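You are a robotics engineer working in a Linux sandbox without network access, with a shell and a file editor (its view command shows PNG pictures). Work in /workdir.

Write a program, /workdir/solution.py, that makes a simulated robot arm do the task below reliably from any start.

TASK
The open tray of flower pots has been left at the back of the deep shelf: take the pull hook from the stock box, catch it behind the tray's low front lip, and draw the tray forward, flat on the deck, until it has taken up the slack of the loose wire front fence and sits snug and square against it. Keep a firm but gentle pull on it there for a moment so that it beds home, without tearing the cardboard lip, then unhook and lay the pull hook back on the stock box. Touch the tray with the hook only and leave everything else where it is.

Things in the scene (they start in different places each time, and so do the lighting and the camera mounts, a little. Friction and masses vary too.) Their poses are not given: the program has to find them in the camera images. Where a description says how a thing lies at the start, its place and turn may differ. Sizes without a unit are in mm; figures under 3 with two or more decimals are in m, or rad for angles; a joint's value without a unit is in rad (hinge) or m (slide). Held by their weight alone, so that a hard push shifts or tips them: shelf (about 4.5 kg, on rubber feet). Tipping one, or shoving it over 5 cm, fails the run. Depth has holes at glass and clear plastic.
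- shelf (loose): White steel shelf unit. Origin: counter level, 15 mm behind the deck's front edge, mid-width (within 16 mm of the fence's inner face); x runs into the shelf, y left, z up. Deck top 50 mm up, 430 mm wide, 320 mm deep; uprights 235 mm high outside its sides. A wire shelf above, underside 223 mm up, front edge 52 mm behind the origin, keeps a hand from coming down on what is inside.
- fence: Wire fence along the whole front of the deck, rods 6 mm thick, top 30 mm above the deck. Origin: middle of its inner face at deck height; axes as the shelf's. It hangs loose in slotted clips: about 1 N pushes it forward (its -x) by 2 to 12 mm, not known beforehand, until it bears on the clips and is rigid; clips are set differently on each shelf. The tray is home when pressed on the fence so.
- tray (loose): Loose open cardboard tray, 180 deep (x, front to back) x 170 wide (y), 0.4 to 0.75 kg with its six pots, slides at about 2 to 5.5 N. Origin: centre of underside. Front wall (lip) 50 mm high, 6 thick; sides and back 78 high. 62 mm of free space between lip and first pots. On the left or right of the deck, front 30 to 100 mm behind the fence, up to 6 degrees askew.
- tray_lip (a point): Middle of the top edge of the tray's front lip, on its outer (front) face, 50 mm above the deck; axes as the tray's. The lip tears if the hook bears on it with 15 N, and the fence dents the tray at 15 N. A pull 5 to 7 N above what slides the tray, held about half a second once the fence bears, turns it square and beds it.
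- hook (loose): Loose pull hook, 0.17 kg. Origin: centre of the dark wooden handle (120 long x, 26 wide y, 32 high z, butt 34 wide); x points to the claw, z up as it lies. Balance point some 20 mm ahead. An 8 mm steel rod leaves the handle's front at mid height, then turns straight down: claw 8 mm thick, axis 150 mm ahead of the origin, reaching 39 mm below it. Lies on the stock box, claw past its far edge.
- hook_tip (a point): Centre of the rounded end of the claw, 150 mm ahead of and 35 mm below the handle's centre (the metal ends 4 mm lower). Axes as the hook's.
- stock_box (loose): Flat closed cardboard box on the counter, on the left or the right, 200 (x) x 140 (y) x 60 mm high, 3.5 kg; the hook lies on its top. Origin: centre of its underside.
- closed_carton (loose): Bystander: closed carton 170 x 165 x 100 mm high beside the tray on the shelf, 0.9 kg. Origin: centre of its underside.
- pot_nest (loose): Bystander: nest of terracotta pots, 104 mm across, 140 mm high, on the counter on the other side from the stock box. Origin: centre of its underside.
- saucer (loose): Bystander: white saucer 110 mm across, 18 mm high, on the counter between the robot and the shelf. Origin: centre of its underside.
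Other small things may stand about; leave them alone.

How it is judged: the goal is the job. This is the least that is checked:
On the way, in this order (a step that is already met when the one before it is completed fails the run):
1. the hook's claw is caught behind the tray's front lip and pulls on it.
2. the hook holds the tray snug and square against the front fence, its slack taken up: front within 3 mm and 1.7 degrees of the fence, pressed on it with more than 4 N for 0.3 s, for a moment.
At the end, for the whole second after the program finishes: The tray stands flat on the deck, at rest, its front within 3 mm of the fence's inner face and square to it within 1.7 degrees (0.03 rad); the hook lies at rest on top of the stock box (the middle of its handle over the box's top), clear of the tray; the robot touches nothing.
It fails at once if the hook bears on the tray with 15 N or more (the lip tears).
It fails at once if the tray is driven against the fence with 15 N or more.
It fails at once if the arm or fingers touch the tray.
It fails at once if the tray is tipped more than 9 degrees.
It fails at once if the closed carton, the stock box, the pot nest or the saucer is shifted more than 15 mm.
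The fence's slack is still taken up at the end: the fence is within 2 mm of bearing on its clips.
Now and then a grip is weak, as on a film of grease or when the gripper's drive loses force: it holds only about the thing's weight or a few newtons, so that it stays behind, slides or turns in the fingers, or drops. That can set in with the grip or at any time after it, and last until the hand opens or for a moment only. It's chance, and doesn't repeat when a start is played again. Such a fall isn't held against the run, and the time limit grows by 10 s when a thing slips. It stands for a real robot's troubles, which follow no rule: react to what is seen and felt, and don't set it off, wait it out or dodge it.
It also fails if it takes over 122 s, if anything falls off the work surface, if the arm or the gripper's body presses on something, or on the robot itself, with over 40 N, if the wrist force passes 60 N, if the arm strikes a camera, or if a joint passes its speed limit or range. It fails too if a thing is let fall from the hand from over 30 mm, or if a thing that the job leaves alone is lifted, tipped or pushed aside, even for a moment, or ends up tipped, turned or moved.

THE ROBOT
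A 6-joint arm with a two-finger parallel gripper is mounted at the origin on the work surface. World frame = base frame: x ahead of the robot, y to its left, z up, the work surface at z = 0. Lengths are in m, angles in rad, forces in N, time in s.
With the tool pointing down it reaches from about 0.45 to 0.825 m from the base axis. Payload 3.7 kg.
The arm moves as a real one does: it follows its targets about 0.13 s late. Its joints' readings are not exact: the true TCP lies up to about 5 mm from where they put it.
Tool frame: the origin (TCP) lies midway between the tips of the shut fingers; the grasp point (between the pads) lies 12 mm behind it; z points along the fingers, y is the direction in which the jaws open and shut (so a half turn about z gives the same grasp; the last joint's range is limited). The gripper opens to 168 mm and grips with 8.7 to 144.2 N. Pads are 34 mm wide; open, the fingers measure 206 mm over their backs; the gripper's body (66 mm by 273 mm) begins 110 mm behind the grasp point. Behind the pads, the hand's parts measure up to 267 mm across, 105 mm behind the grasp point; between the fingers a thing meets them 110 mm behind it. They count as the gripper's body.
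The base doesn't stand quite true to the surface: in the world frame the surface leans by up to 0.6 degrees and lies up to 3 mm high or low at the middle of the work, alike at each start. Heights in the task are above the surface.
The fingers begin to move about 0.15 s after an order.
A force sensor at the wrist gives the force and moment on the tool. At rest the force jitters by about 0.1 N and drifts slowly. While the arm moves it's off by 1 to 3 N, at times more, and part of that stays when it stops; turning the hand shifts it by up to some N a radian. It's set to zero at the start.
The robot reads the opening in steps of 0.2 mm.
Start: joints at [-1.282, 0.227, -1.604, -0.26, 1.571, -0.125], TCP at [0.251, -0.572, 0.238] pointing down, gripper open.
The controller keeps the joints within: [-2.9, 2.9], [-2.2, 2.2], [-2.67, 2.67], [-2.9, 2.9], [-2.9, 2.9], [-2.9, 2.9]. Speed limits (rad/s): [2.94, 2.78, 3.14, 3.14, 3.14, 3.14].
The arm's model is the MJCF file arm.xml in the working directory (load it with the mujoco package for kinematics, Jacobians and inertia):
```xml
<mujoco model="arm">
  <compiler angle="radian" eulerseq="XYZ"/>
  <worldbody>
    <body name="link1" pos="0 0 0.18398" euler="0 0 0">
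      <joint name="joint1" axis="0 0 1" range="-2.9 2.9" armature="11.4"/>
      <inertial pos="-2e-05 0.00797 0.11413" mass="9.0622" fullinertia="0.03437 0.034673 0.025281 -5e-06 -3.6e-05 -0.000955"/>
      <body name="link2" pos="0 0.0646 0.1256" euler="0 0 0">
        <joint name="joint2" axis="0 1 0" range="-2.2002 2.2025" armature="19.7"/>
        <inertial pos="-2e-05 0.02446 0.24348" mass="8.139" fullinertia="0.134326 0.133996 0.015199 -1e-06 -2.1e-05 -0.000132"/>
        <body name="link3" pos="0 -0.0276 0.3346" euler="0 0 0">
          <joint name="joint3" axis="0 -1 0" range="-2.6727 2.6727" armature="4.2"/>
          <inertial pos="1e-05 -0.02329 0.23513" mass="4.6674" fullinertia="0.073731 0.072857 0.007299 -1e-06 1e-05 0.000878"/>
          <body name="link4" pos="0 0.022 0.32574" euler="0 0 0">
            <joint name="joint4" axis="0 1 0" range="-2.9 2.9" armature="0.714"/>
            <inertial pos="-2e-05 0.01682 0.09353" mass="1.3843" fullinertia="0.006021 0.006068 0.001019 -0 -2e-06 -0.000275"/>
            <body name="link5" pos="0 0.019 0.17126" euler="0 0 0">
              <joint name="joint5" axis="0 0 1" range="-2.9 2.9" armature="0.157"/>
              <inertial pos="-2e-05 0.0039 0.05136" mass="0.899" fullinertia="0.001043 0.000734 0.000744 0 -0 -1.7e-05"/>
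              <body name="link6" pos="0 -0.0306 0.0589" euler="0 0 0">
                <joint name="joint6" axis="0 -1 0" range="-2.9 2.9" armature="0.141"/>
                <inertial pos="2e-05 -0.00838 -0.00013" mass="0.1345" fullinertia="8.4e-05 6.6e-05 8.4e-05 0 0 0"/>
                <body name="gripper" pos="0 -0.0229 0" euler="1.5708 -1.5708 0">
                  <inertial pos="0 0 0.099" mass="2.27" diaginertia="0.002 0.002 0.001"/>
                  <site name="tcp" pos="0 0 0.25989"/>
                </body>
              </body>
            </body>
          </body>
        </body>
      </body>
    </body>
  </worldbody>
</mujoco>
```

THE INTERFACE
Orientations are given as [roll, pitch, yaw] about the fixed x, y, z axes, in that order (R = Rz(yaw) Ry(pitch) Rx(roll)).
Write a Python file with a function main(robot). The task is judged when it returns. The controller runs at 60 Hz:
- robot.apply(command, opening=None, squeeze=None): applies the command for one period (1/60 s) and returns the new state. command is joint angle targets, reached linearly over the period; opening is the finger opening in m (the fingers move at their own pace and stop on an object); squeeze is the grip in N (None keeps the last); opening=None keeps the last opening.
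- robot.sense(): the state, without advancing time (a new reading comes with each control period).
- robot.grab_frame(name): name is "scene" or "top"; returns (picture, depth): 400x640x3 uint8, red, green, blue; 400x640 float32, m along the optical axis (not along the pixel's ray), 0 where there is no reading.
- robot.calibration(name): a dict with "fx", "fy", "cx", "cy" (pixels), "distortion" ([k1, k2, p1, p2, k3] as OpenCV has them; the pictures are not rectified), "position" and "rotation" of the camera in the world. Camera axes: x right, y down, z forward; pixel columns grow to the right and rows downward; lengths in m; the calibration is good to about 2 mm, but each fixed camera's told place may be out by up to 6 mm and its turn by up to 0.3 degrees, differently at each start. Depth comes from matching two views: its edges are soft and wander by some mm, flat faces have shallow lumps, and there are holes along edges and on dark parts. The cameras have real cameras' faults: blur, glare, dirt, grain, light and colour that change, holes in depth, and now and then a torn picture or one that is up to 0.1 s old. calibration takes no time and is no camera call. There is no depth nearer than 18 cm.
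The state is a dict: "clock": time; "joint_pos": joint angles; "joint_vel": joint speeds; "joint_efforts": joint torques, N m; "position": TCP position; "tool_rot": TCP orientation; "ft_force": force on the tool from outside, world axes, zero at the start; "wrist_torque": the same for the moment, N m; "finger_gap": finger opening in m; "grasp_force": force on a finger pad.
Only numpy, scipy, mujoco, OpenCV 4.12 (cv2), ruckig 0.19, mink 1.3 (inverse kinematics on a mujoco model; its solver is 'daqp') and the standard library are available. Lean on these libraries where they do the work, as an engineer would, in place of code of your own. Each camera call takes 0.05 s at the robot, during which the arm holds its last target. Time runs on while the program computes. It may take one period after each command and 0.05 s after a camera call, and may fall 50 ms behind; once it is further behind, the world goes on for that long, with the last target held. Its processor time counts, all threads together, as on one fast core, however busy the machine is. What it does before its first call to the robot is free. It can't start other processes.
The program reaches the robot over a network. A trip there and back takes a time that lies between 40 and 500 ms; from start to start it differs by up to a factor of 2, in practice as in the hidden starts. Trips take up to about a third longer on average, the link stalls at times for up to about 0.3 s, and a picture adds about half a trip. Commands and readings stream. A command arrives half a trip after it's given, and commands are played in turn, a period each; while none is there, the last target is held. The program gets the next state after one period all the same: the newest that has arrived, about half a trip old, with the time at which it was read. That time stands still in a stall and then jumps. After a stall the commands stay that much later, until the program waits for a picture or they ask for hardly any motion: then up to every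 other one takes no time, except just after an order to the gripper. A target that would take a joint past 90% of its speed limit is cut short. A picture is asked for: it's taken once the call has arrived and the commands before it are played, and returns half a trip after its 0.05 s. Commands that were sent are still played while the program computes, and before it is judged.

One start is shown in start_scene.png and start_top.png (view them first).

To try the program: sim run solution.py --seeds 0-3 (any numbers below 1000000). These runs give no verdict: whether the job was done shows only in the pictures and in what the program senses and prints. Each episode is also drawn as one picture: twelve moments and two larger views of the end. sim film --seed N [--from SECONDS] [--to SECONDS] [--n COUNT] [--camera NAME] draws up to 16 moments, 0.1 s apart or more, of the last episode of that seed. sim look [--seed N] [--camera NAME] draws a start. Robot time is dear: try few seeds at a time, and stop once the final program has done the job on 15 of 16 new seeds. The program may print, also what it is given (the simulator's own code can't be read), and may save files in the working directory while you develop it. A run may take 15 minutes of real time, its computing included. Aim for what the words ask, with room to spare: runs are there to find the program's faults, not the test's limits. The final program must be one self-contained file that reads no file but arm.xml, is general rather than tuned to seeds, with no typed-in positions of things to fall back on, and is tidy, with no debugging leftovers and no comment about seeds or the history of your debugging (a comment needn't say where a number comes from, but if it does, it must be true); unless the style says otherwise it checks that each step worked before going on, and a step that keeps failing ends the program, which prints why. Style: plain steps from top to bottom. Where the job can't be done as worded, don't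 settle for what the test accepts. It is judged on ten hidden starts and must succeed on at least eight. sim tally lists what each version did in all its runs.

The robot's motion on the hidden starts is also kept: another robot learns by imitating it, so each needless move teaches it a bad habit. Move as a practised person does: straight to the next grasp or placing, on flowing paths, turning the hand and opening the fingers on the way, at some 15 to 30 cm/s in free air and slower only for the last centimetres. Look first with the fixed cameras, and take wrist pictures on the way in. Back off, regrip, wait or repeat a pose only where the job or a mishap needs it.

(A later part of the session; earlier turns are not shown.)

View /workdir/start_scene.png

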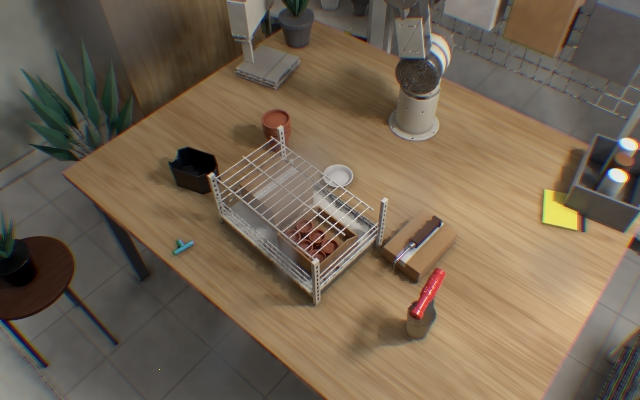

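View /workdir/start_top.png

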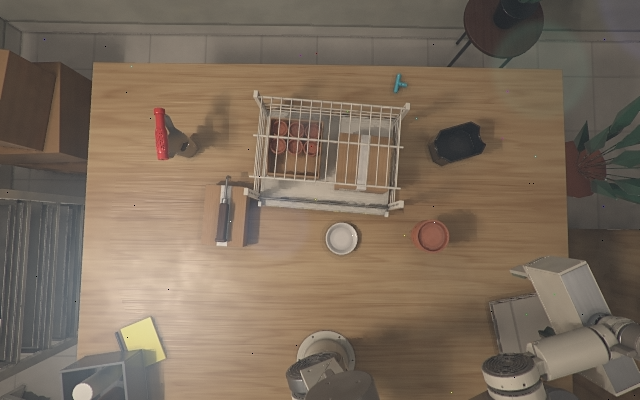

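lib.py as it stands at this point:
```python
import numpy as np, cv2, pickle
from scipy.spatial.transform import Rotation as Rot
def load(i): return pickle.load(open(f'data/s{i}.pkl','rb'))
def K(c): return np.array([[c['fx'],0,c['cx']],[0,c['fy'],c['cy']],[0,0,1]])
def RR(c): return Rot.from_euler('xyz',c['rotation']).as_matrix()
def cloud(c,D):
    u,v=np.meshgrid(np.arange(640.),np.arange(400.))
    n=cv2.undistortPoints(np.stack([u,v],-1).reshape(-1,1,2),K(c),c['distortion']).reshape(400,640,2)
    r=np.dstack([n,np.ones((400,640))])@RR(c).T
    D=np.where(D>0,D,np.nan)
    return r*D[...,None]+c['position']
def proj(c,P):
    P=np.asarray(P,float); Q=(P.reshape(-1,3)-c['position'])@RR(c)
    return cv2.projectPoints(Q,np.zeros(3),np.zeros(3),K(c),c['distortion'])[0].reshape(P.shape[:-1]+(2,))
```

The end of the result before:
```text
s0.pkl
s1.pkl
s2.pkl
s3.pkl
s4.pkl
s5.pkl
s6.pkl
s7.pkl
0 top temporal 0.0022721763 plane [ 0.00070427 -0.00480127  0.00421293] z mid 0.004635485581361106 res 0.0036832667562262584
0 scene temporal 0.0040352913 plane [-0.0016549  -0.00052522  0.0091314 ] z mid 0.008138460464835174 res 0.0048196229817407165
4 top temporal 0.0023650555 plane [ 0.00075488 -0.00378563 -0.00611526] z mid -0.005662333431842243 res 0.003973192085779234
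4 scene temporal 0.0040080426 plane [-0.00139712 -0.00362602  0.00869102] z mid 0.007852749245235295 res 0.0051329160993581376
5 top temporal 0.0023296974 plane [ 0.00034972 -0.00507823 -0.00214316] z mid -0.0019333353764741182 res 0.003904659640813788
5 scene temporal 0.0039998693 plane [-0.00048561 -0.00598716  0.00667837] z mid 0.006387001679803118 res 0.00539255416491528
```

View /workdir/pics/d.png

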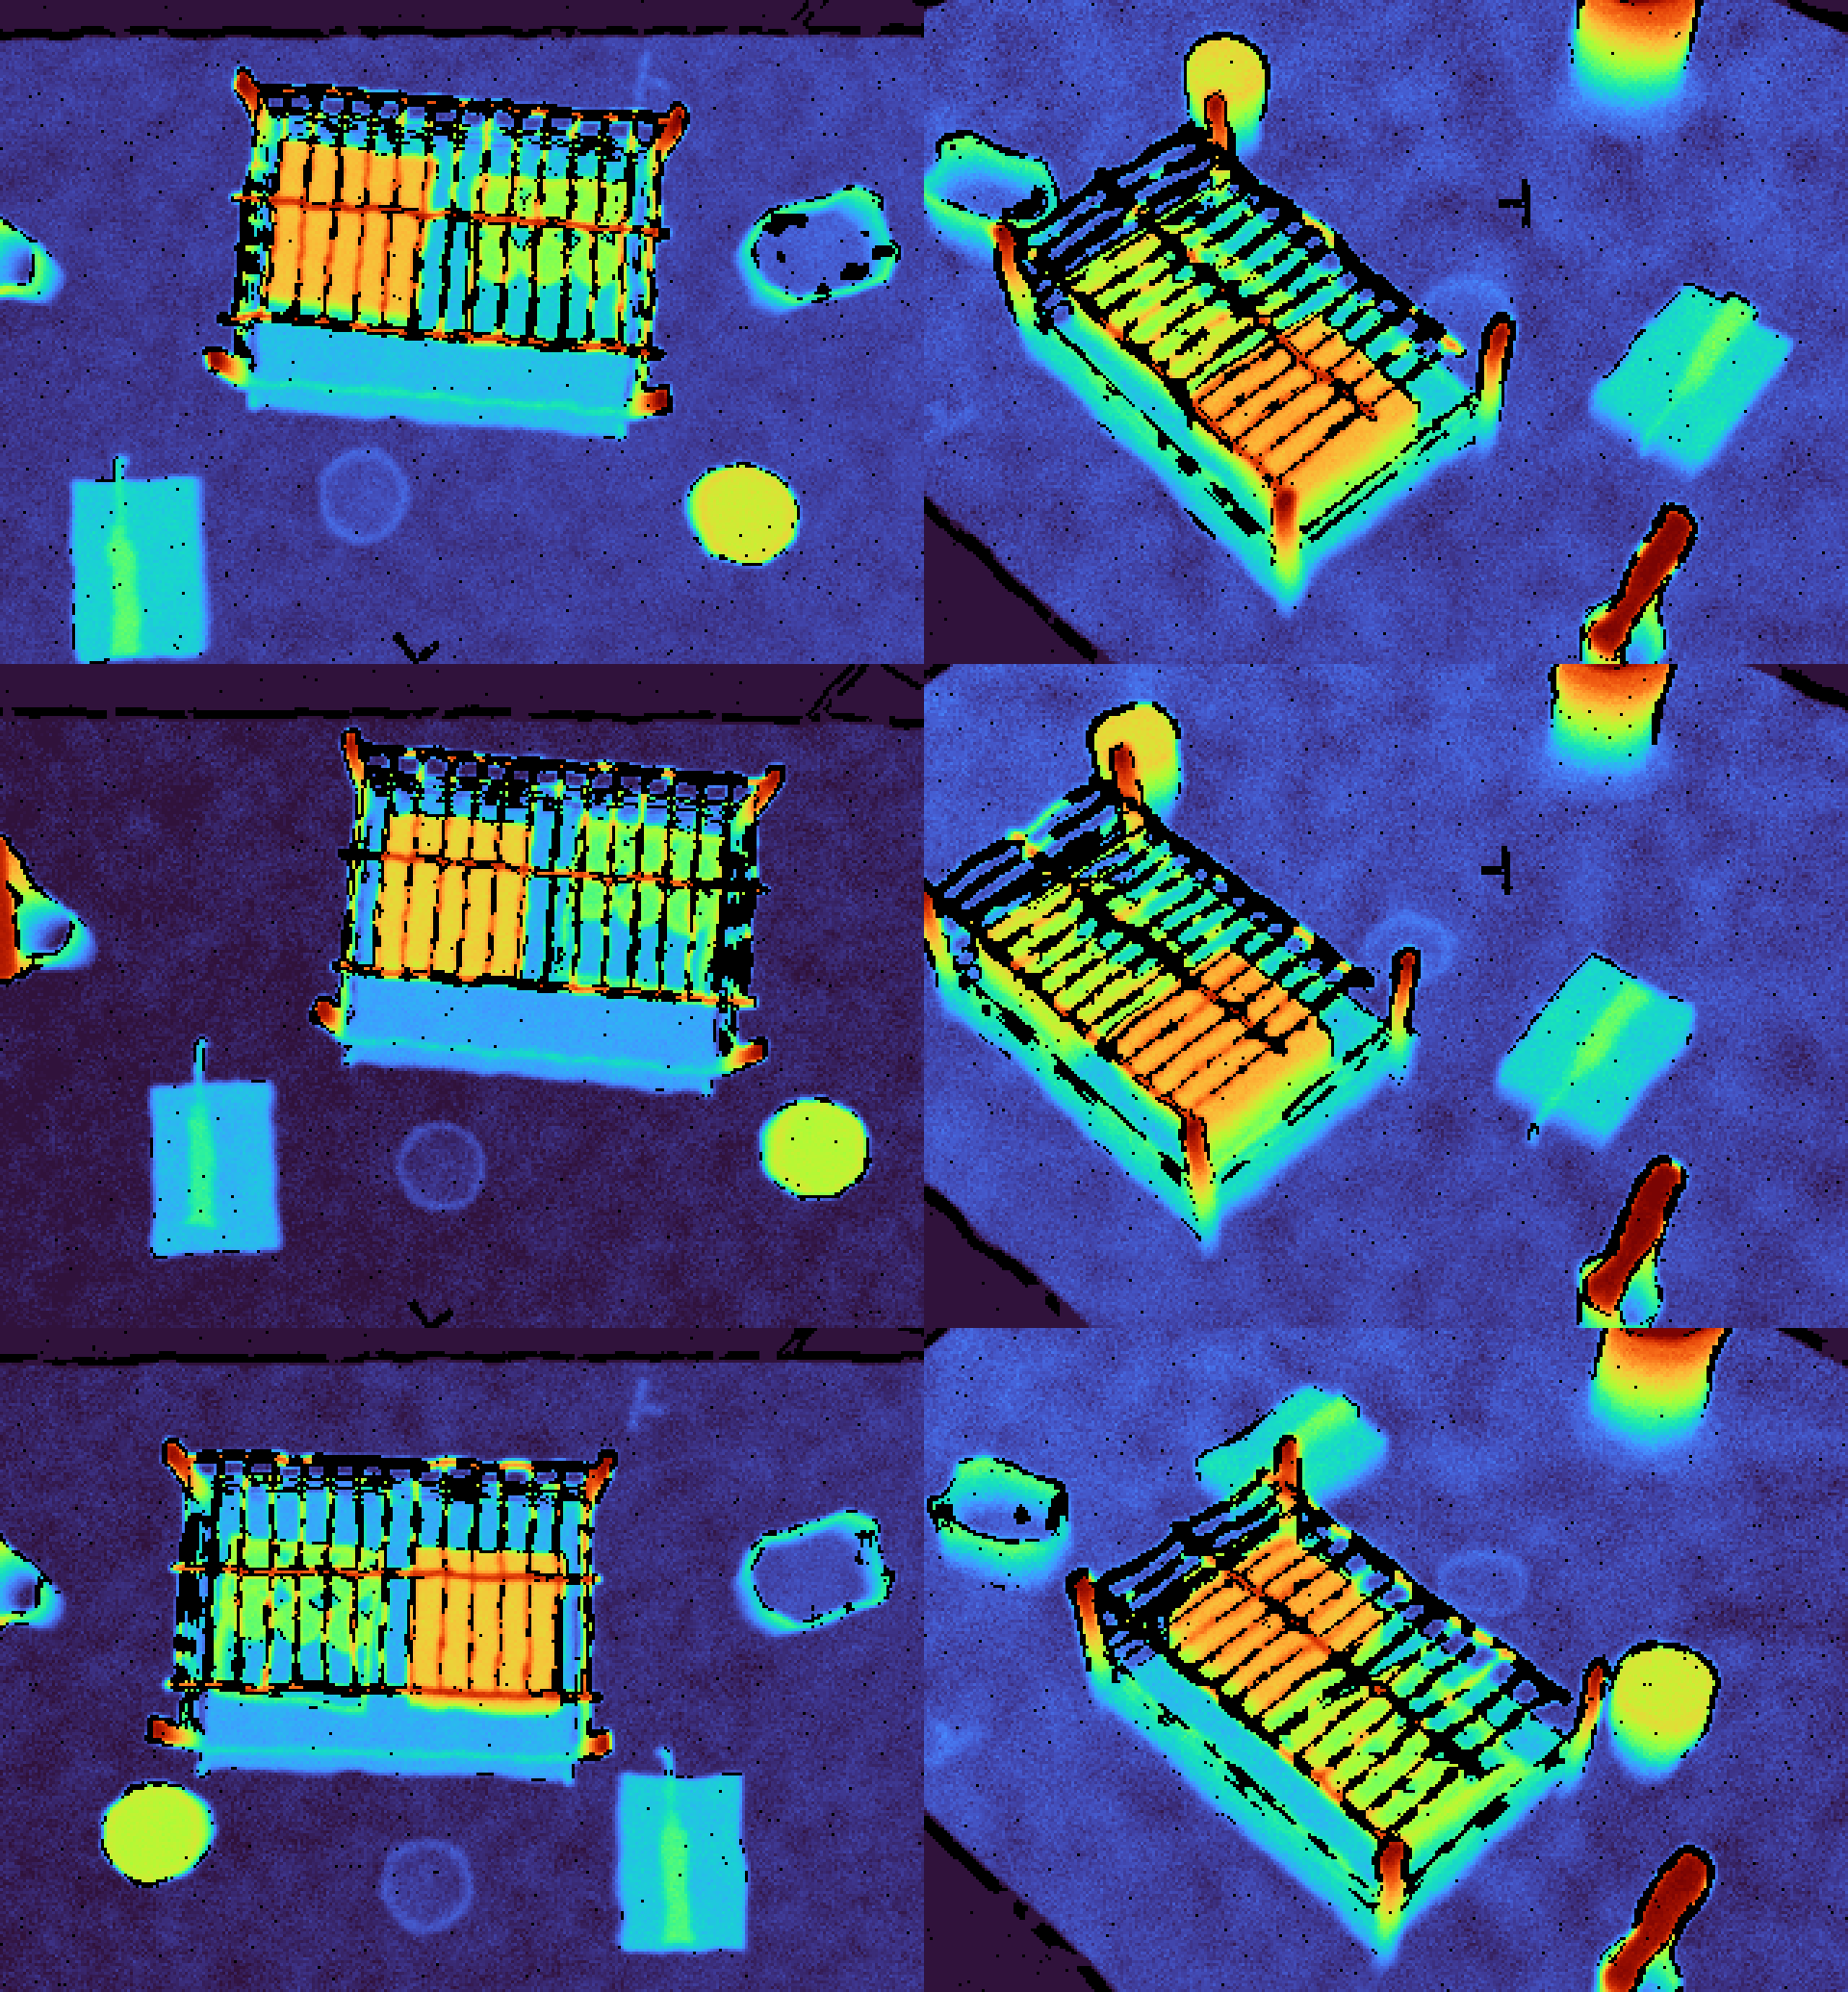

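```bash
cd /workdir; cat >> lib.py <<'E'
def plane(P):
    z=P[...,2]; ok=(abs(z)<0.025)&(P[...,0]>.2)&(P[...,0]<1)&(abs(P[...,1])<.6)
    Q=P[ok]
    for t in (.012,.008,.008):
        A=np.c_[Q[:,:2],np.ones(len(Q))]; w=np.linalg.lstsq(A,Q[:,2],rcond=None)[0]
        Q=Q[abs(Q[:,2]-A@w)<t]
    return w
def grid(pose,xr,yr,z,res):
    x,y=np.meshgrid(np.arange(xr[1],xr[0],-res),np.arange(yr[1],yr[0],-res),indexing='ij')
    c,s=np.cos(pose[2]),np.sin(pose[2])
    return np.dstack([pose[0]+c*x-s*y,pose[1]+s*x+c*y,z+0*x])
def ortho(c,im,pose,xr,yr,z,res=.001):
    uv=proj(c,grid(pose,xr,yr,z,res)).astype(np.float32)
    return cv2.remap(im,uv[...,0],uv[...,1],cv2.INTER_CUBIC)
def avg(d,n): return np.mean([f[0] for f in d[n]],0).astype(np.float32)
def ticks(im,xr,yr,res,step=.02):
    im=np.clip(im,0,255).astype(np.uint8)[...,::-1].copy()
    for x in np.arange(np.ceil(xr[0]/step),xr[1]/step)*step:
        r=int(round((xr[1]-x)/res)); cv2.line(im,(0,r),(8,r),(0,255,255),1); cv2.putText(im,'%d'%round(x*1000),(10,r+4),0,.35,(0,255,255))
    for y in np.arange(np.ceil(yr[0]/step),yr[1]/step)*step:
        r=int(round((yr[1]-y)/res)); cv2.line(im,(r,0),(r,8),(0,255,255),1); cv2.putText(im,'%d'%round(y*1000),(r-10,20),0,.3,(0,255,255))
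    return im
E
cat > v3.py <<'E'
from lib import *
from scipy import ndimage as ni
out=[];poses=[]
for i in range(8):
    d=load(i); c=d['top_cal']
    for n in ('scene','top'):
        P=cloud(d[n+'_cal'],d[n][0][1]); w=plane(P); print(i,n,w.round(4),(w@[.6,0,1]).round(4),end=' | ')
    h=P[...,2]-P[...,0]*w[0]-P[...,1]*w[1]-w[2]
    m=(h>.19)&(h<.25)&(P[...,0]>.4)&(abs(P[...,1])<.4)
    Q=P[m][:,:2].astype(np.float32); r=cv2.minAreaRect(Q*1000); a=(r[2]+45)%90-45; print(np.round(r[0]),np.round(r[1]),a)
    a=np.radians(a); pose=(r[0][0]/1e3-.15*np.cos(a),r[0][1]/1e3-.15*np.sin(a),a); poses.append(pose)
    if i in(1,3):
        xr,yr=(-.06,.36),(-.28,.28)
        out.append(np.hstack([ticks(ortho(c,avg(d,'top'),pose,xr,yr,z+w@[.7,0,1],.0006),xr,yr,.0006) for z in (.228,.05)]))
cv2.imwrite('pics/o.png',np.vstack(out)); np.save('data/poses.npy',poses)
E
python v3.py
```

View /workdir/pics/o.png

```text
0 scene [-0.0024 -0.0022  0.0104] 0.009 | 0 top [ 0.0022 -0.0046  0.0034] 0.0048 | [724.  -4.] [461. 315.] -5.559783935546875
1 scene [ 0.0033 -0.0048 -0.009 ] -0.007 | 1 top [-0.0002 -0.0023  0.0029] 0.0028 | [696. -16.] [310. 463.] 4.832449913024902
2 scene [ 0.0012 -0.0029 -0.0015] -0.0008 | 2 top [ 0.0047 -0.0057  0.0049] 0.0077 | [ 675. -125.] [462. 307.] -4.108039855957031
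3 scene [ 0.0025 -0.0076 -0.0046] -0.0031 | 3 top [ 0.0024 -0.0095  0.0034] 0.0048 | [720.  44.] [309. 465.] 1.0393726825714111
4 scene [-0.0015 -0.007   0.0098] 0.0089 | 4 top [ 0.0019 -0.0039 -0.0069] -0.0058 | [739. -83.] [463. 317.] -5.39312744140625
5 scene [-0.0013 -0.0101  0.0082] 0.0075 | 5 top [ 0.0014 -0.0051 -0.003 ] -0.0021 | [685.  63.] [463. 312.] -2.5664749145507812
6 scene [ 0.0036 -0.005   0.0003] 0.0024 | 6 top [ 0.0026 -0.0086 -0.0003] 0.0013 | [632.  36.] [465. 308.] -1.6923751831054688
7 scene [-0.001  -0.0065  0.0065] 0.006 | 7 top [ 0.0071 -0.0061 -0.0036] 0.0006 | [727.  46.] [461. 317.] -2.1840362548828125
```

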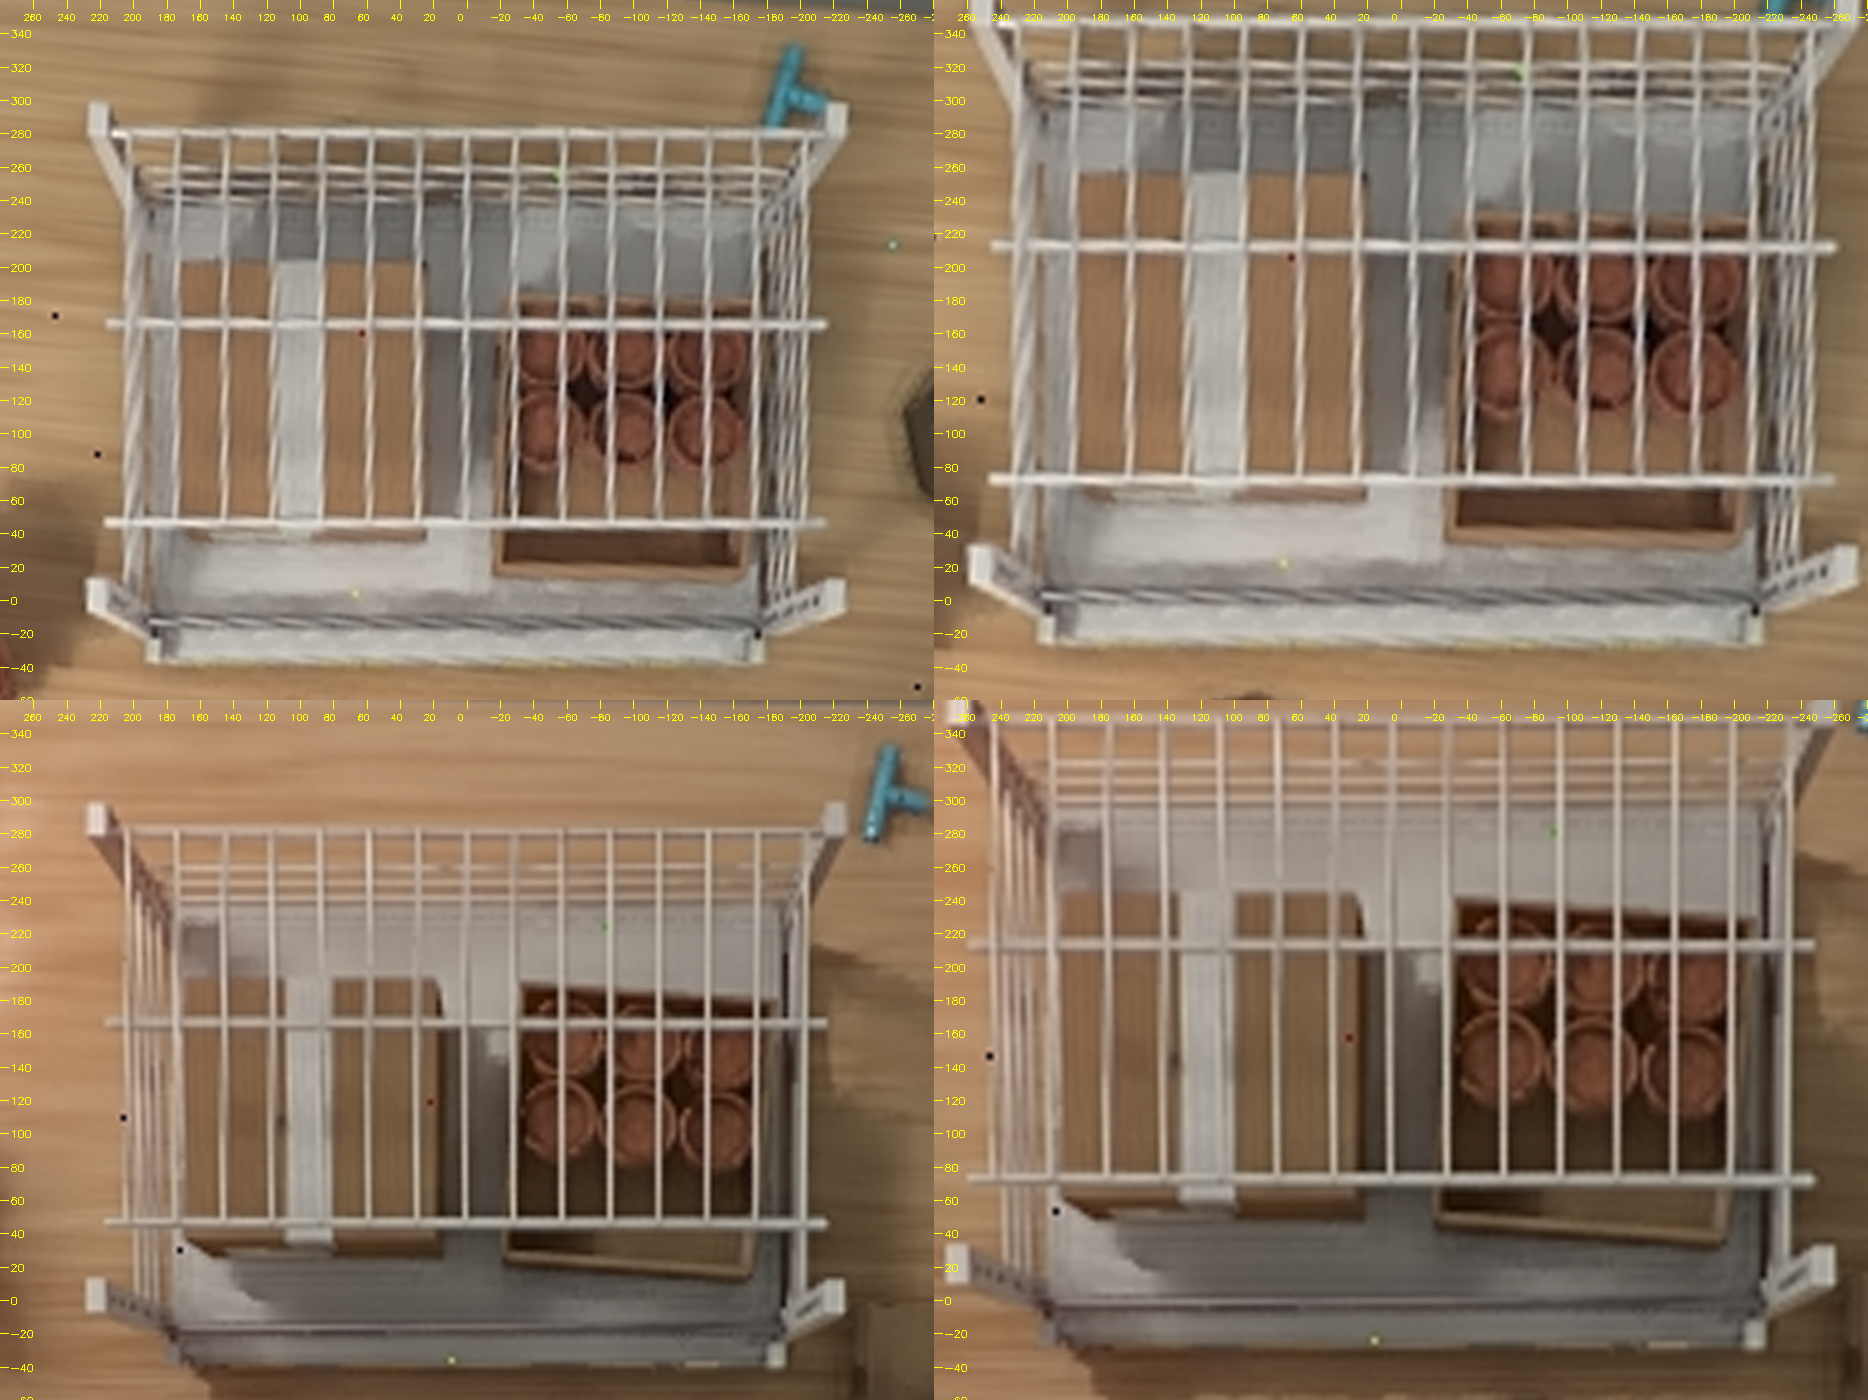

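```bash
cd /workdir; cat > p_head.py <<'E'
"""Draw the tray of pots up to the shelf's front fence with the pull hook, then put the hook back."""
from collections import deque
from itertools import product

import cv2
import mujoco
import numpy as np
from scipy import ndimage
from scipy.spatial.transform import Rotation

cv2.setNumThreads(1)
DT = 1 / 60

# Shelf, in its own frame. The wire grid and the uprights were measured in pictures.
DECK_Z = 0.050
FENCE_Z = 0.080
GRID_Z = 0.228
GRID_BARS_X = (0.055, 0.174, 0.289)
GRID_WIRES_Y = 0.0289 * np.arange(-7, 8)
UPRIGHTS = np.array(list(product((0.010, 0.295), (-0.222, 0.222))))

# Tray, stock box and hook.
TRAY_DEPTH, TRAY_WIDTH, TRAY_HEIGHT = 0.180, 0.170, 0.078
LIP_Z, LIP_THICKNESS = 0.100, 0.006
BOX_Z = 0.060
HANDLE_WIDTH, HANDLE_HEIGHT = 0.026, 0.032
HOOK_TIP = np.array([0.150, 0.0, -0.035])
CLAW_RADIUS = 0.004


class StepFailed(Exception):
    """A step did not work; the message says why."""

E
cat > p_vision.py <<'E'

# ---------------------------------------------------------------- seeing
# A flat pose is (x, y, yaw). Heights are above the counter.

def place(pose, points):
    """World xy of points given in the frame of a flat pose (or of many poses)."""
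    x, y, yaw = np.moveaxis(np.asarray(pose, float), -1, 0)[..., None]
    u, v = np.atleast_2d(points).T
    c, s = np.cos(yaw), np.sin(yaw)
    xy = np.stack([x + c * u - s * v, y + s * u + c * v], -1)
    return xy if np.ndim(points) > 1 else xy[..., 0, :]


def local(pose, xy):
    """World xy expressed in the frame of a flat pose."""
    c, s = np.cos(pose[2]), np.sin(pose[2])
    return (np.asarray(xy)[..., :2] - pose[:2]) @ np.array([[c, -s], [s, c]])


def patch(x0, x1, y0, y1, step=0.004):
    """Points that fill a rectangle."""
    xs = np.linspace(x0, x1, round((x1 - x0) / step) + 1)
    ys = np.linspace(y0, y1, round((y1 - y0) / step) + 1)
    return np.stack(np.meshgrid(xs, ys), -1).reshape(-1, 2)


def outline(x0, x1, y0, y1, step=0.004):
    """Points along the edges of a rectangle."""
    return np.vstack([patch(x, x, y0, y1, step) for x in (x0, x1)]
                     + [patch(x0, x1, y, y, step) for y in (y0, y1)])


def best_pose(score, poses, step, rounds=4):
    """The best of the candidate poses, refined on ever finer grids, and its score."""
    around = np.array(list(product((0, -0.5, 0.5, -1, 1), repeat=3))) * step
    for k in range(rounds):
        poses = poses[np.argmax(score(poses))] + around / 2 ** k
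    scores = score(poses)
    return poses[np.argmax(scores)], scores.max()


def candidates(xy, yaws):
    """Every pose with one of the places and one of the turns."""
    return np.column_stack([np.repeat(xy, len(yaws), 0), np.tile(yaws, len(xy))])


class Camera:
    """A fixed camera and its latest picture, levelled on the counter it sees."""

    def __init__(self, robot, name):
        self.robot, self.name = robot, name
        cal = robot.calibration(name)
        self.K = np.array([[cal["fx"], 0, cal["cx"]], [0, cal["fy"], cal["cy"]], [0, 0, 1]])
        self.maps = cv2.initUndistortRectifyMap(
            self.K, np.asarray(cal["distortion"]), None, self.K, (640, 400), cv2.CV_32FC1)
        self.position = np.array(cal["position"], float)
        self.R = Rotation.from_euler("xyz", cal["rotation"]).as_matrix()
        v, u = np.mgrid[:400, :640]
        self.rays = np.dstack([u, v, np.ones_like(u)]) @ np.linalg.inv(self.K).T
        self.counter = None

    def look(self):
        picture, depth = self.robot.grab_frame(self.name)
        self.rgb = cv2.remap(picture, *self.maps, cv2.INTER_CUBIC).astype(np.float32)
        depth = cv2.remap(depth, *self.maps, cv2.INTER_NEAREST)
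        self.depth = np.where(depth > 0, depth, np.nan)
        points = self.position + (self.rays * self.depth[..., None]) @ self.R.T
        if self.counter is None:
            self.counter = self.fit_counter(points[::3, ::3].reshape(-1, 3))
        self.xy = points[..., :2]
        self.height = (points[..., 2] - self.counter_z(self.xy)).astype(np.float32)

    @staticmethod
    def fit_counter(points):
        points = points[np.linalg.norm(points[:, :2], axis=1) < 1.0]
        terms = np.column_stack([points[:, :2], np.ones(len(points))])
        plane = np.zeros(3)
        for band in (0.03, 0.012, 0.008):
            on = abs(points[:, 2] - terms @ plane) < band
            plane = np.linalg.lstsq(terms[on], points[on, 2], rcond=None)[0]
        return plane

    def counter_z(self, xy):
        return xy @ self.counter[:2] + self.counter[2]

    def pixels(self, xy, height):
        points = np.concatenate([xy, (self.counter_z(xy) + height)[..., None]], -1)
        seen = (points - self.position) @ (self.R @ self.K.T)
        return (seen[..., :2] / seen[..., 2:]).astype(np.float32)

    def sample(self, image, poses, points, height):
        """Values of an image where the points appear, one row for each pose."""
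        pixels = self.pixels(place(np.atleast_2d(poses), points), height)
        return cv2.remap(image, pixels, None, cv2.INTER_LINEAR)

    def mean(self, image, poses, points, height):
        return self.sample(image, poses, points, height).mean(1)

    def layer(self, low, high):
        """Mask of what lies between two heights."""
        return ((self.height > low) & (self.height < high)).astype(np.float32)

    def places(self, mask, cell):
        """Centres of the cells of the counter over which the masked pixels lie."""
        xy = self.xy[(mask > 0) & np.isfinite(self.height)]
        return np.unique(np.round(xy / cell), axis=0) * cell


def find_shelf(top):
    """Shelf pose: roughly from the uprights and the deck in depth, then from the wire grid."""
    deck = top.layer(0.035, 0.075)
    floor = top.layer(-0.02, 0.025)
    tall = cv2.GaussianBlur(cv2.dilate(top.layer(0.19, 0.25), np.ones((3, 3))), (0, 0), 2.5)
    strip, before = patch(-0.005, 0.02, -0.2, 0.2, 0.03), patch(-0.04, -0.04, -0.2, 0.2, 0.04)

    def rough(poses):
        return (2 * top.mean(tall, poses, UPRIGHTS, GRID_Z) + top.mean(deck, poses, strip, DECK_Z)
                + top.mean(floor, poses, before, 0.0)) / 4

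    starts = candidates(top.places(deck, 0.015), np.radians(np.arange(-16, 17, 4)))
    pose, fit = best_pose(rough, starts, (0.01, 0.01, 0.04), 2)
    if fit < 0.6:
        raise StepFailed("the shelf is not to be seen")
    return fit_wire_grid(top, pose, 0.009)


def fit_wire_grid(camera, guess, reach):
    """Shelf pose near a guess that puts the wire grid on the thin white lines of the picture."""
    white = camera.rgb.min(2)
    lines = cv2.GaussianBlur(white, (0, 0), 0.7) - cv2.GaussianBlur(white, (0, 0), 2.0)
    bars = np.vstack([patch(x, x, -0.21, 0.21, 0.011) for x in GRID_BARS_X])
    wires = np.vstack([patch(0.065, 0.28, y, y, 0.02) for y in GRID_WIRES_Y])

    def score(poses):
        return camera.mean(lines, poses, bars, GRID_Z) + camera.mean(lines, poses, wires, GRID_Z)

    starts = candidates(guess[:2] + patch(-reach, reach, -reach, reach, 0.003),
                        guess[2] + np.linspace(-0.03, 0.03, 5))
    return best_pose(score, starts, (0.002, 0.002, 0.01), 3)[0]


def find_tray(top, shelf):
    """Pose of the middle of the tray's front face: its brown outline on the white deck."""
    clear = np.ones((400, 640), np.uint8)
    rods = [[(x, -0.22), (x, 0.22)] for x in GRID_BARS_X]
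    rods += [[(GRID_BARS_X[0], y), (GRID_BARS_X[-1], y)] for y in GRID_WIRES_Y]
    for rod in rods:
        a, b = np.round(16 * top.pixels(place(shelf, rod), GRID_Z)).astype(int).tolist()
        cv2.line(clear, a, b, 0, 2, shift=4)
    red, _, blue = cv2.split(cv2.GaussianBlur(top.rgb, (0, 0), 0.5) + 8)
    tint = np.log(red / blue)
    heights = np.nan_to_num(top.height)
    side = min((-1, 1), key=lambda s: np.mean(abs(top.sample(
        heights, shelf, patch(0.11, 0.21, 0.06, 0.16) * (1, s), 0.15) - 0.15) < 0.012))
    white = np.median(top.sample(tint, shelf, patch(-0.01, 0.03, -0.19, 0.19), DECK_Z))
    card = np.percentile(top.sample(tint, shelf, patch(0.11, 0.21, 0.05, 0.17) * (1, -side), 0.15), 70)
    brown = (np.clip((tint - white) / (card - white), 0, 1) - 0.5).astype(np.float32) * clear

    def score(poses):
        eye = local(poses[0], top.position)
        total = 0
        for axis, edge, out in ((0, 0, -1), (0, TRAY_DEPTH, 1),
                                (1, -TRAY_WIDTH / 2, -1), (1, TRAY_WIDTH / 2, 1)):
            # A wall that faces the camera ends at the deck, any other at its rim.
            height = DECK_Z if (eye[axis] - edge) * out > 0 else DECK_Z + TRAY_HEIGHT
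            line = (patch(edge, edge, -0.08, 0.08, 0.006), patch(0.01, 0.17, edge, edge, 0.01))[axis]
            for gap in (0.002, 0.005, 0.009):
                shift = np.eye(2)[axis] * out * gap
                total = total + (top.mean(brown, poses, line - shift, height)
                                 - top.mean(brown, poses, line + shift, height))
        return total / 12

    starts = candidates(place(shelf, patch(-0.02, 0.125, 0.07, 0.14, 0.006) * (1, side)),
                        shelf[2] + np.radians(np.arange(-9, 10, 3)))
    tray, fit = best_pose(score, np.vstack([starts.mean(0), starts]), (0.004, 0.004, 0.04), 3)
    top.dbg = brown, fit
    if fit < 0.2:
        raise StepFailed("the tray is not to be seen")
    return tray


def find_fence(top, shelf):
    """Shelf x of the fence's inner face, from the dark line of its rods."""
    xs = np.arange(-0.030, 0.040, 0.0005)
    lines = np.column_stack([place(shelf, np.column_stack([xs, 0 * xs])), np.full(len(xs), shelf[2])])
    light = top.mean(np.log(top.rgb.mean(2) + 8), lines, patch(0, 0, -0.19, 0.19), FENCE_Z - 0.01)
    top.prof = xs, light
    dip = np.minimum(np.roll(light, 12), np.roll(light, -12)) - light
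    return xs[np.argmax(np.where(abs(xs + 0.003) <= 0.016, dip, -np.inf))] + 0.003


def find_box(top):
    """Pose of the stock box, from the outline of its top in depth."""
    lid = top.layer(BOX_Z - 0.015, BOX_Z + 0.04)
    inside = np.vstack([outline(-0.094, 0.094, -0.064, 0.064, 0.012), patch(-0.07, 0.07, -0.04, 0.04, 0.03)])
    outside = outline(-0.106, 0.106, -0.076, 0.076, 0.012)
    soft = cv2.GaussianBlur(lid, (0, 0), 1.5)

    def score(poses):
        return top.mean(soft, poses, inside, BOX_Z) - top.mean(soft, poses, outside, BOX_Z)

    middles = top.places(cv2.blur(lid, (31, 31)) > 0.8, 0.01)
    if len(middles):
        box, fit = best_pose(score, candidates(middles, np.radians(np.arange(-30, 31, 6))), (0.008, 0.008, 0.06), 3)
        top.dbgbox = fit
        if fit > 0.5:
            return box
    raise StepFailed("the stock box is not to be seen")


def find_hook(top, box):
    """Pose of the hook on the box: a ridge in depth, then the dark handle's outline in colour."""
    rise = np.clip(np.nan_to_num(top.height - BOX_Z, nan=0.01) / HANDLE_HEIGHT, 0, 1)
    handle, beside = patch(-0.055, 0.055, -0.008, 0.008, 0.008), outline(-0.07, 0.07, -0.024, 0.024, 0.008)
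    z = BOX_Z + HANDLE_HEIGHT

    def ridge(poses):
        return top.mean(rise, poses, handle, z) - top.mean(rise, poses, beside, z)

    starts = candidates(place(box, patch(-0.08, 0.08, -0.064, 0.064, 0.008)), box[2] + np.radians(np.arange(-30, 31, 6)))
    rough, fit = best_pose(ridge, starts, (0.006, 0.006, 0.06), 3)
    if fit < 0.4:
        raise StepFailed("the hook is not to be seen on the stock box")
    light = np.log(top.rgb[..., :2].mean(2) + 8)
    ends = patch(0.057, 0.057, -0.009, 0.009, 0.002)
    sides = patch(-0.05, 0.055, 0.013, 0.013)

    def dark(poses):
        return sum(top.mean(light, poses, (edge + gap) * sign, z - 0.014) - top.mean(light, poses, edge * sign, z - 0.014)
                   for edge, gap in ((ends, (0.007, 0)), (sides, (0, 0.007))) for sign in (-1, 1))

    hook, f2 = best_pose(dark, rough[None], (0.005, 0.003, 0.03))
    top.dbghook = rough, fit, f2
    return hook

E
cat > t1.py <<'E'
import lib,sys,time,glob
exec(open('p_head.py').read()+open('p_vision.py').read())
np.set_printoptions(precision=1,suppress=True,linewidth=200)
class Fake:
    def __init__(s,d,k=0): s.d=d; s.k=k
    def calibration(s,n): return s.d[n+'_cal']
    def grab_frame(s,n): return s.d[n][s.k]
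def f(p): return np.array([p[0]*1e3,p[1]*1e3,np.degrees(p[2])])
def rel(a,b): return f([*local(a,b),b[2]-a[2]])
def view(cam,im,pose,xr,yr,z,res=.001):
    g=lib.grid(pose,xr,yr,0,res)[...,:2]
    return cv2.remap(im,cam.pixels(g,z),None,cv2.INTER_CUBIC)
if __name__=='__main__':
  out=[]
  for i in range(8):
   for k in (1,0):
    r=Fake(lib.load(i),k); top=Camera(r,'top'); sc=Camera(r,'scene'); t=time.process_time(); top.look(); sc.look()
    sh=find_shelf(top); s2=fit_wire_grid(sc,sh,.021); tr=find_tray(top,sh); fe=find_fence(top,sh); b=find_box(top); h=find_hook(top,b)
    print(i,'shelf',f(sh),'sc',rel(sh,s2),'tray',rel(sh,tr),'%.2f'%top.dbg[1],'fence %.1f'%(fe*1e3),'box',f(b),'%.2f'%top.dbgbox,'hook',rel(b,h),rel(h,top.dbghook[0]),'%.2f %.2f'%top.dbghook[1:],'t %.2f'%(time.process_time()-t))
   xr,yr=(-.13,.21),(-.11,.11)
   a=lib.ticks(view(top,top.rgb,tr,xr,yr,.1),xr,yr,.001); cv2.rectangle(a,(25,30),(195,210),(0,255,0))
   a2=lib.ticks(view(top,np.dstack([top.dbg[0]*255+128]*3),tr,xr,yr,.1),xr,yr,.001)
   xr,yr=(-.13,.21),(-.05,.05)
   c=lib.ticks(view(top,top.rgb,h,xr,yr,.088),xr,yr,.001); cv2.rectangle(c,(37,150),(63,270),(0,255,0)); cv2.circle(c,(50,60),4,(0,255,0))
   xr,yr=(-.035,.05),(-.2,.2)
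   e=cv2.resize(np.clip(view(top,top.rgb,sh,xr,yr,.07,.00025),0,255).astype(np.uint8)[...,::-1],(100,a.shape[0]),interpolation=cv2.INTER_AREA); r_=int((.05-fe)/.00025); cv2.line(e,(0,r_),(20,r_),(0,255,0));cv2.line(e,(0,r_+24),(20,r_+24),(0,255,0))
   out.append(np.hstack([a,a2,c,e]))
  out.append(out[0]*0)
  cv2.imwrite('pics/o.png',np.vstack([np.hstack(out[k:k+3]) for k in (0,3,6)]))
E
OMP_NUM_THREADS=1 python t1.py
```

View /workdir/pics/o.png

```text
0 shelf [564.2   9.5  -5.1] sc [-10.1   0.6   0. ] tray [  72.2 -105.1    2. ] 0.39 fence 9.5 box [381. 348.   3.] 0.76 hook [-31.7   9.3   2. ] [ 1.  -2.9 -2.5] 0.88 1.59 t 0.30
0 shelf [564.2   9.5  -5.1] sc [-10.1   0.6   0. ] tray [  72.2 -105.1    2. ] 0.39 fence 9.5 box [381.  348.    2.6] 0.77 hook [-31.5   9.3   3.2] [ 0.  -2.8 -2.4] 0.86 1.60 t 0.23
1 shelf [537.8 -28.2   4.6] sc [  5.4 -14.2   0. ] tray [  40.4 -110.8    0. ] 0.42 fence 13.5 box [ 423.  -446.    -3.9] 0.75 hook [-27.4  -4.9   6.6] [3.8 1.5 1.9] 0.86 1.82 t 0.23
1 shelf [538.  -28.2   4.6] sc [  5.1 -14.2   0. ] tray [  40.4 -110.8    0. ] 0.42 fence 13.5 box [ 423.  -446.    -3.4] 0.74 hook [-27.3  -4.7   6.1] [2.9 2.9 2.9] 0.87 1.83 t 0.24
2 shelf [ 522.2 -108.2   -4.4] sc [-5.9  7.6  0.3] tray [  58.9 -103.7   -4.6] 0.44 fence 0.5 box [433.  346.    4.3] 0.75 hook [-19.   17.9  -3. ] [-1.8  1.5 -0.9] 0.84 1.12 t 0.24
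2 shelf [ 522.2 -108.2   -4.4] sc [-5.8  7.6  0.1] tray [  58.1 -106.2   -4. ] 0.45 fence 0.5 box [434.  347.    4.7] 0.76 hook [-23.1  17.5  -3.6] [ 5.   1.2 -1.5] 0.87 1.13 t 0.22
3 shelf [562.8  42.2   0.9] sc [ 0.5 -0.8  0.1] tray [  41.9 -106.5   -3.6] 0.43 fence 4.0 box [ 489.  -300.    -2.1] 0.75 hook [  0.2 -10.4   6.8] [-2.8  4.2  0.1] 0.88 1.02 t 0.25
3 shelf [562.8  42.2   0.9] sc [ 0.2 -1.3  0.1] tray [  41.9 -105.    -4.1] 0.43 fence 4.0 box [ 489.  -300.    -2.1] 0.75 hook [  0.2 -10.4   6.8] [-2.8  4.2 -1.6] 0.89 1.04 t 0.23
4 shelf [581.8 -74.2  -4.5] sc [-2.8 -5.2  0.2] tray [  85.2 -104.3   -1.7] 0.36 fence 0.0 box [450.  293.    4.3] 0.72 hook [-8.9  9.8  1.5] [ 2.  -4.9  0.6] 0.86 1.53 t 0.23
4 shelf [581.8 -74.2  -4.5] sc [-2.8 -5.2  0.2] tray [  85.2 -104.3   -1.7] 0.36 fence 0.0 box [450.  293.    3.4] 0.73 hook [-5.4  9.3 -0.9] [-0.5 -4.5 -0.4] 0.84 1.53 t 0.23
5 shelf [526.   71.   -2.4] sc [ 3.1 -7.1  0.4] tray [ 53.  106.   -4.1] 0.49 fence 7.5 box [ 399.  -266.    -0.9] 0.77 hook [-29.9  12.3   2.4] [7.6 4.1 1.5] 0.88 2.06 t 0.23
5 shelf [526.   71.   -2.4] sc [ 2.8 -6.9  0.3] tray [ 53.  105.5  -3.9] 0.49 fence 7.5 box [ 399. -266.    0.] 0.76 hook [-29.7  12.8   1.4] [7.3 3.  0.3] 0.89 2.09 t 0.23
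6 shelf [478.   36.2  -1.1] sc [ 8.7  0.4 -0.1] tray [ 77.7 108.9  -1.9] 0.45 fence 11.5 box [398.  418.   -2.6] 0.77 hook [-25.3  -9.9   2.8] [-4.7 -1.3  1.5] 0.86 2.15 t 0.23
6 shelf [478.   36.2  -1.1] sc [9.  0.4 0. ] tray [ 78.2 108.9  -1.9] 0.44 fence 11.5 box [398.  418.   -3.4] 0.77 hook [-29.2 -10.2   3. ] [-3.1 -1.9  2.6] 0.87 2.13 t 0.22
7 shelf [570.7  51.7  -2.7] sc [-6.5  5.9 -0.3] tray [  81.8 -117.7    3.6] 0.41 fence 4.0 box [369.  313.    4.7] 0.74 hook [-37.9   8.5  -7.9] [ 6.1 -3.4 -3.2] 0.85 2.24 t 0.22
7 shelf [570.8  52.   -2.8] sc [-6.8  5.4 -0.2] tray [  82.3 -117.7    3.6] 0.41 fence 4.0 box [370.  312.    5.1] 0.75 hook [-22.1   7.3  -9.6] [-6.7 -3.  -3.2] 0.86 2.09 t 0.23
```

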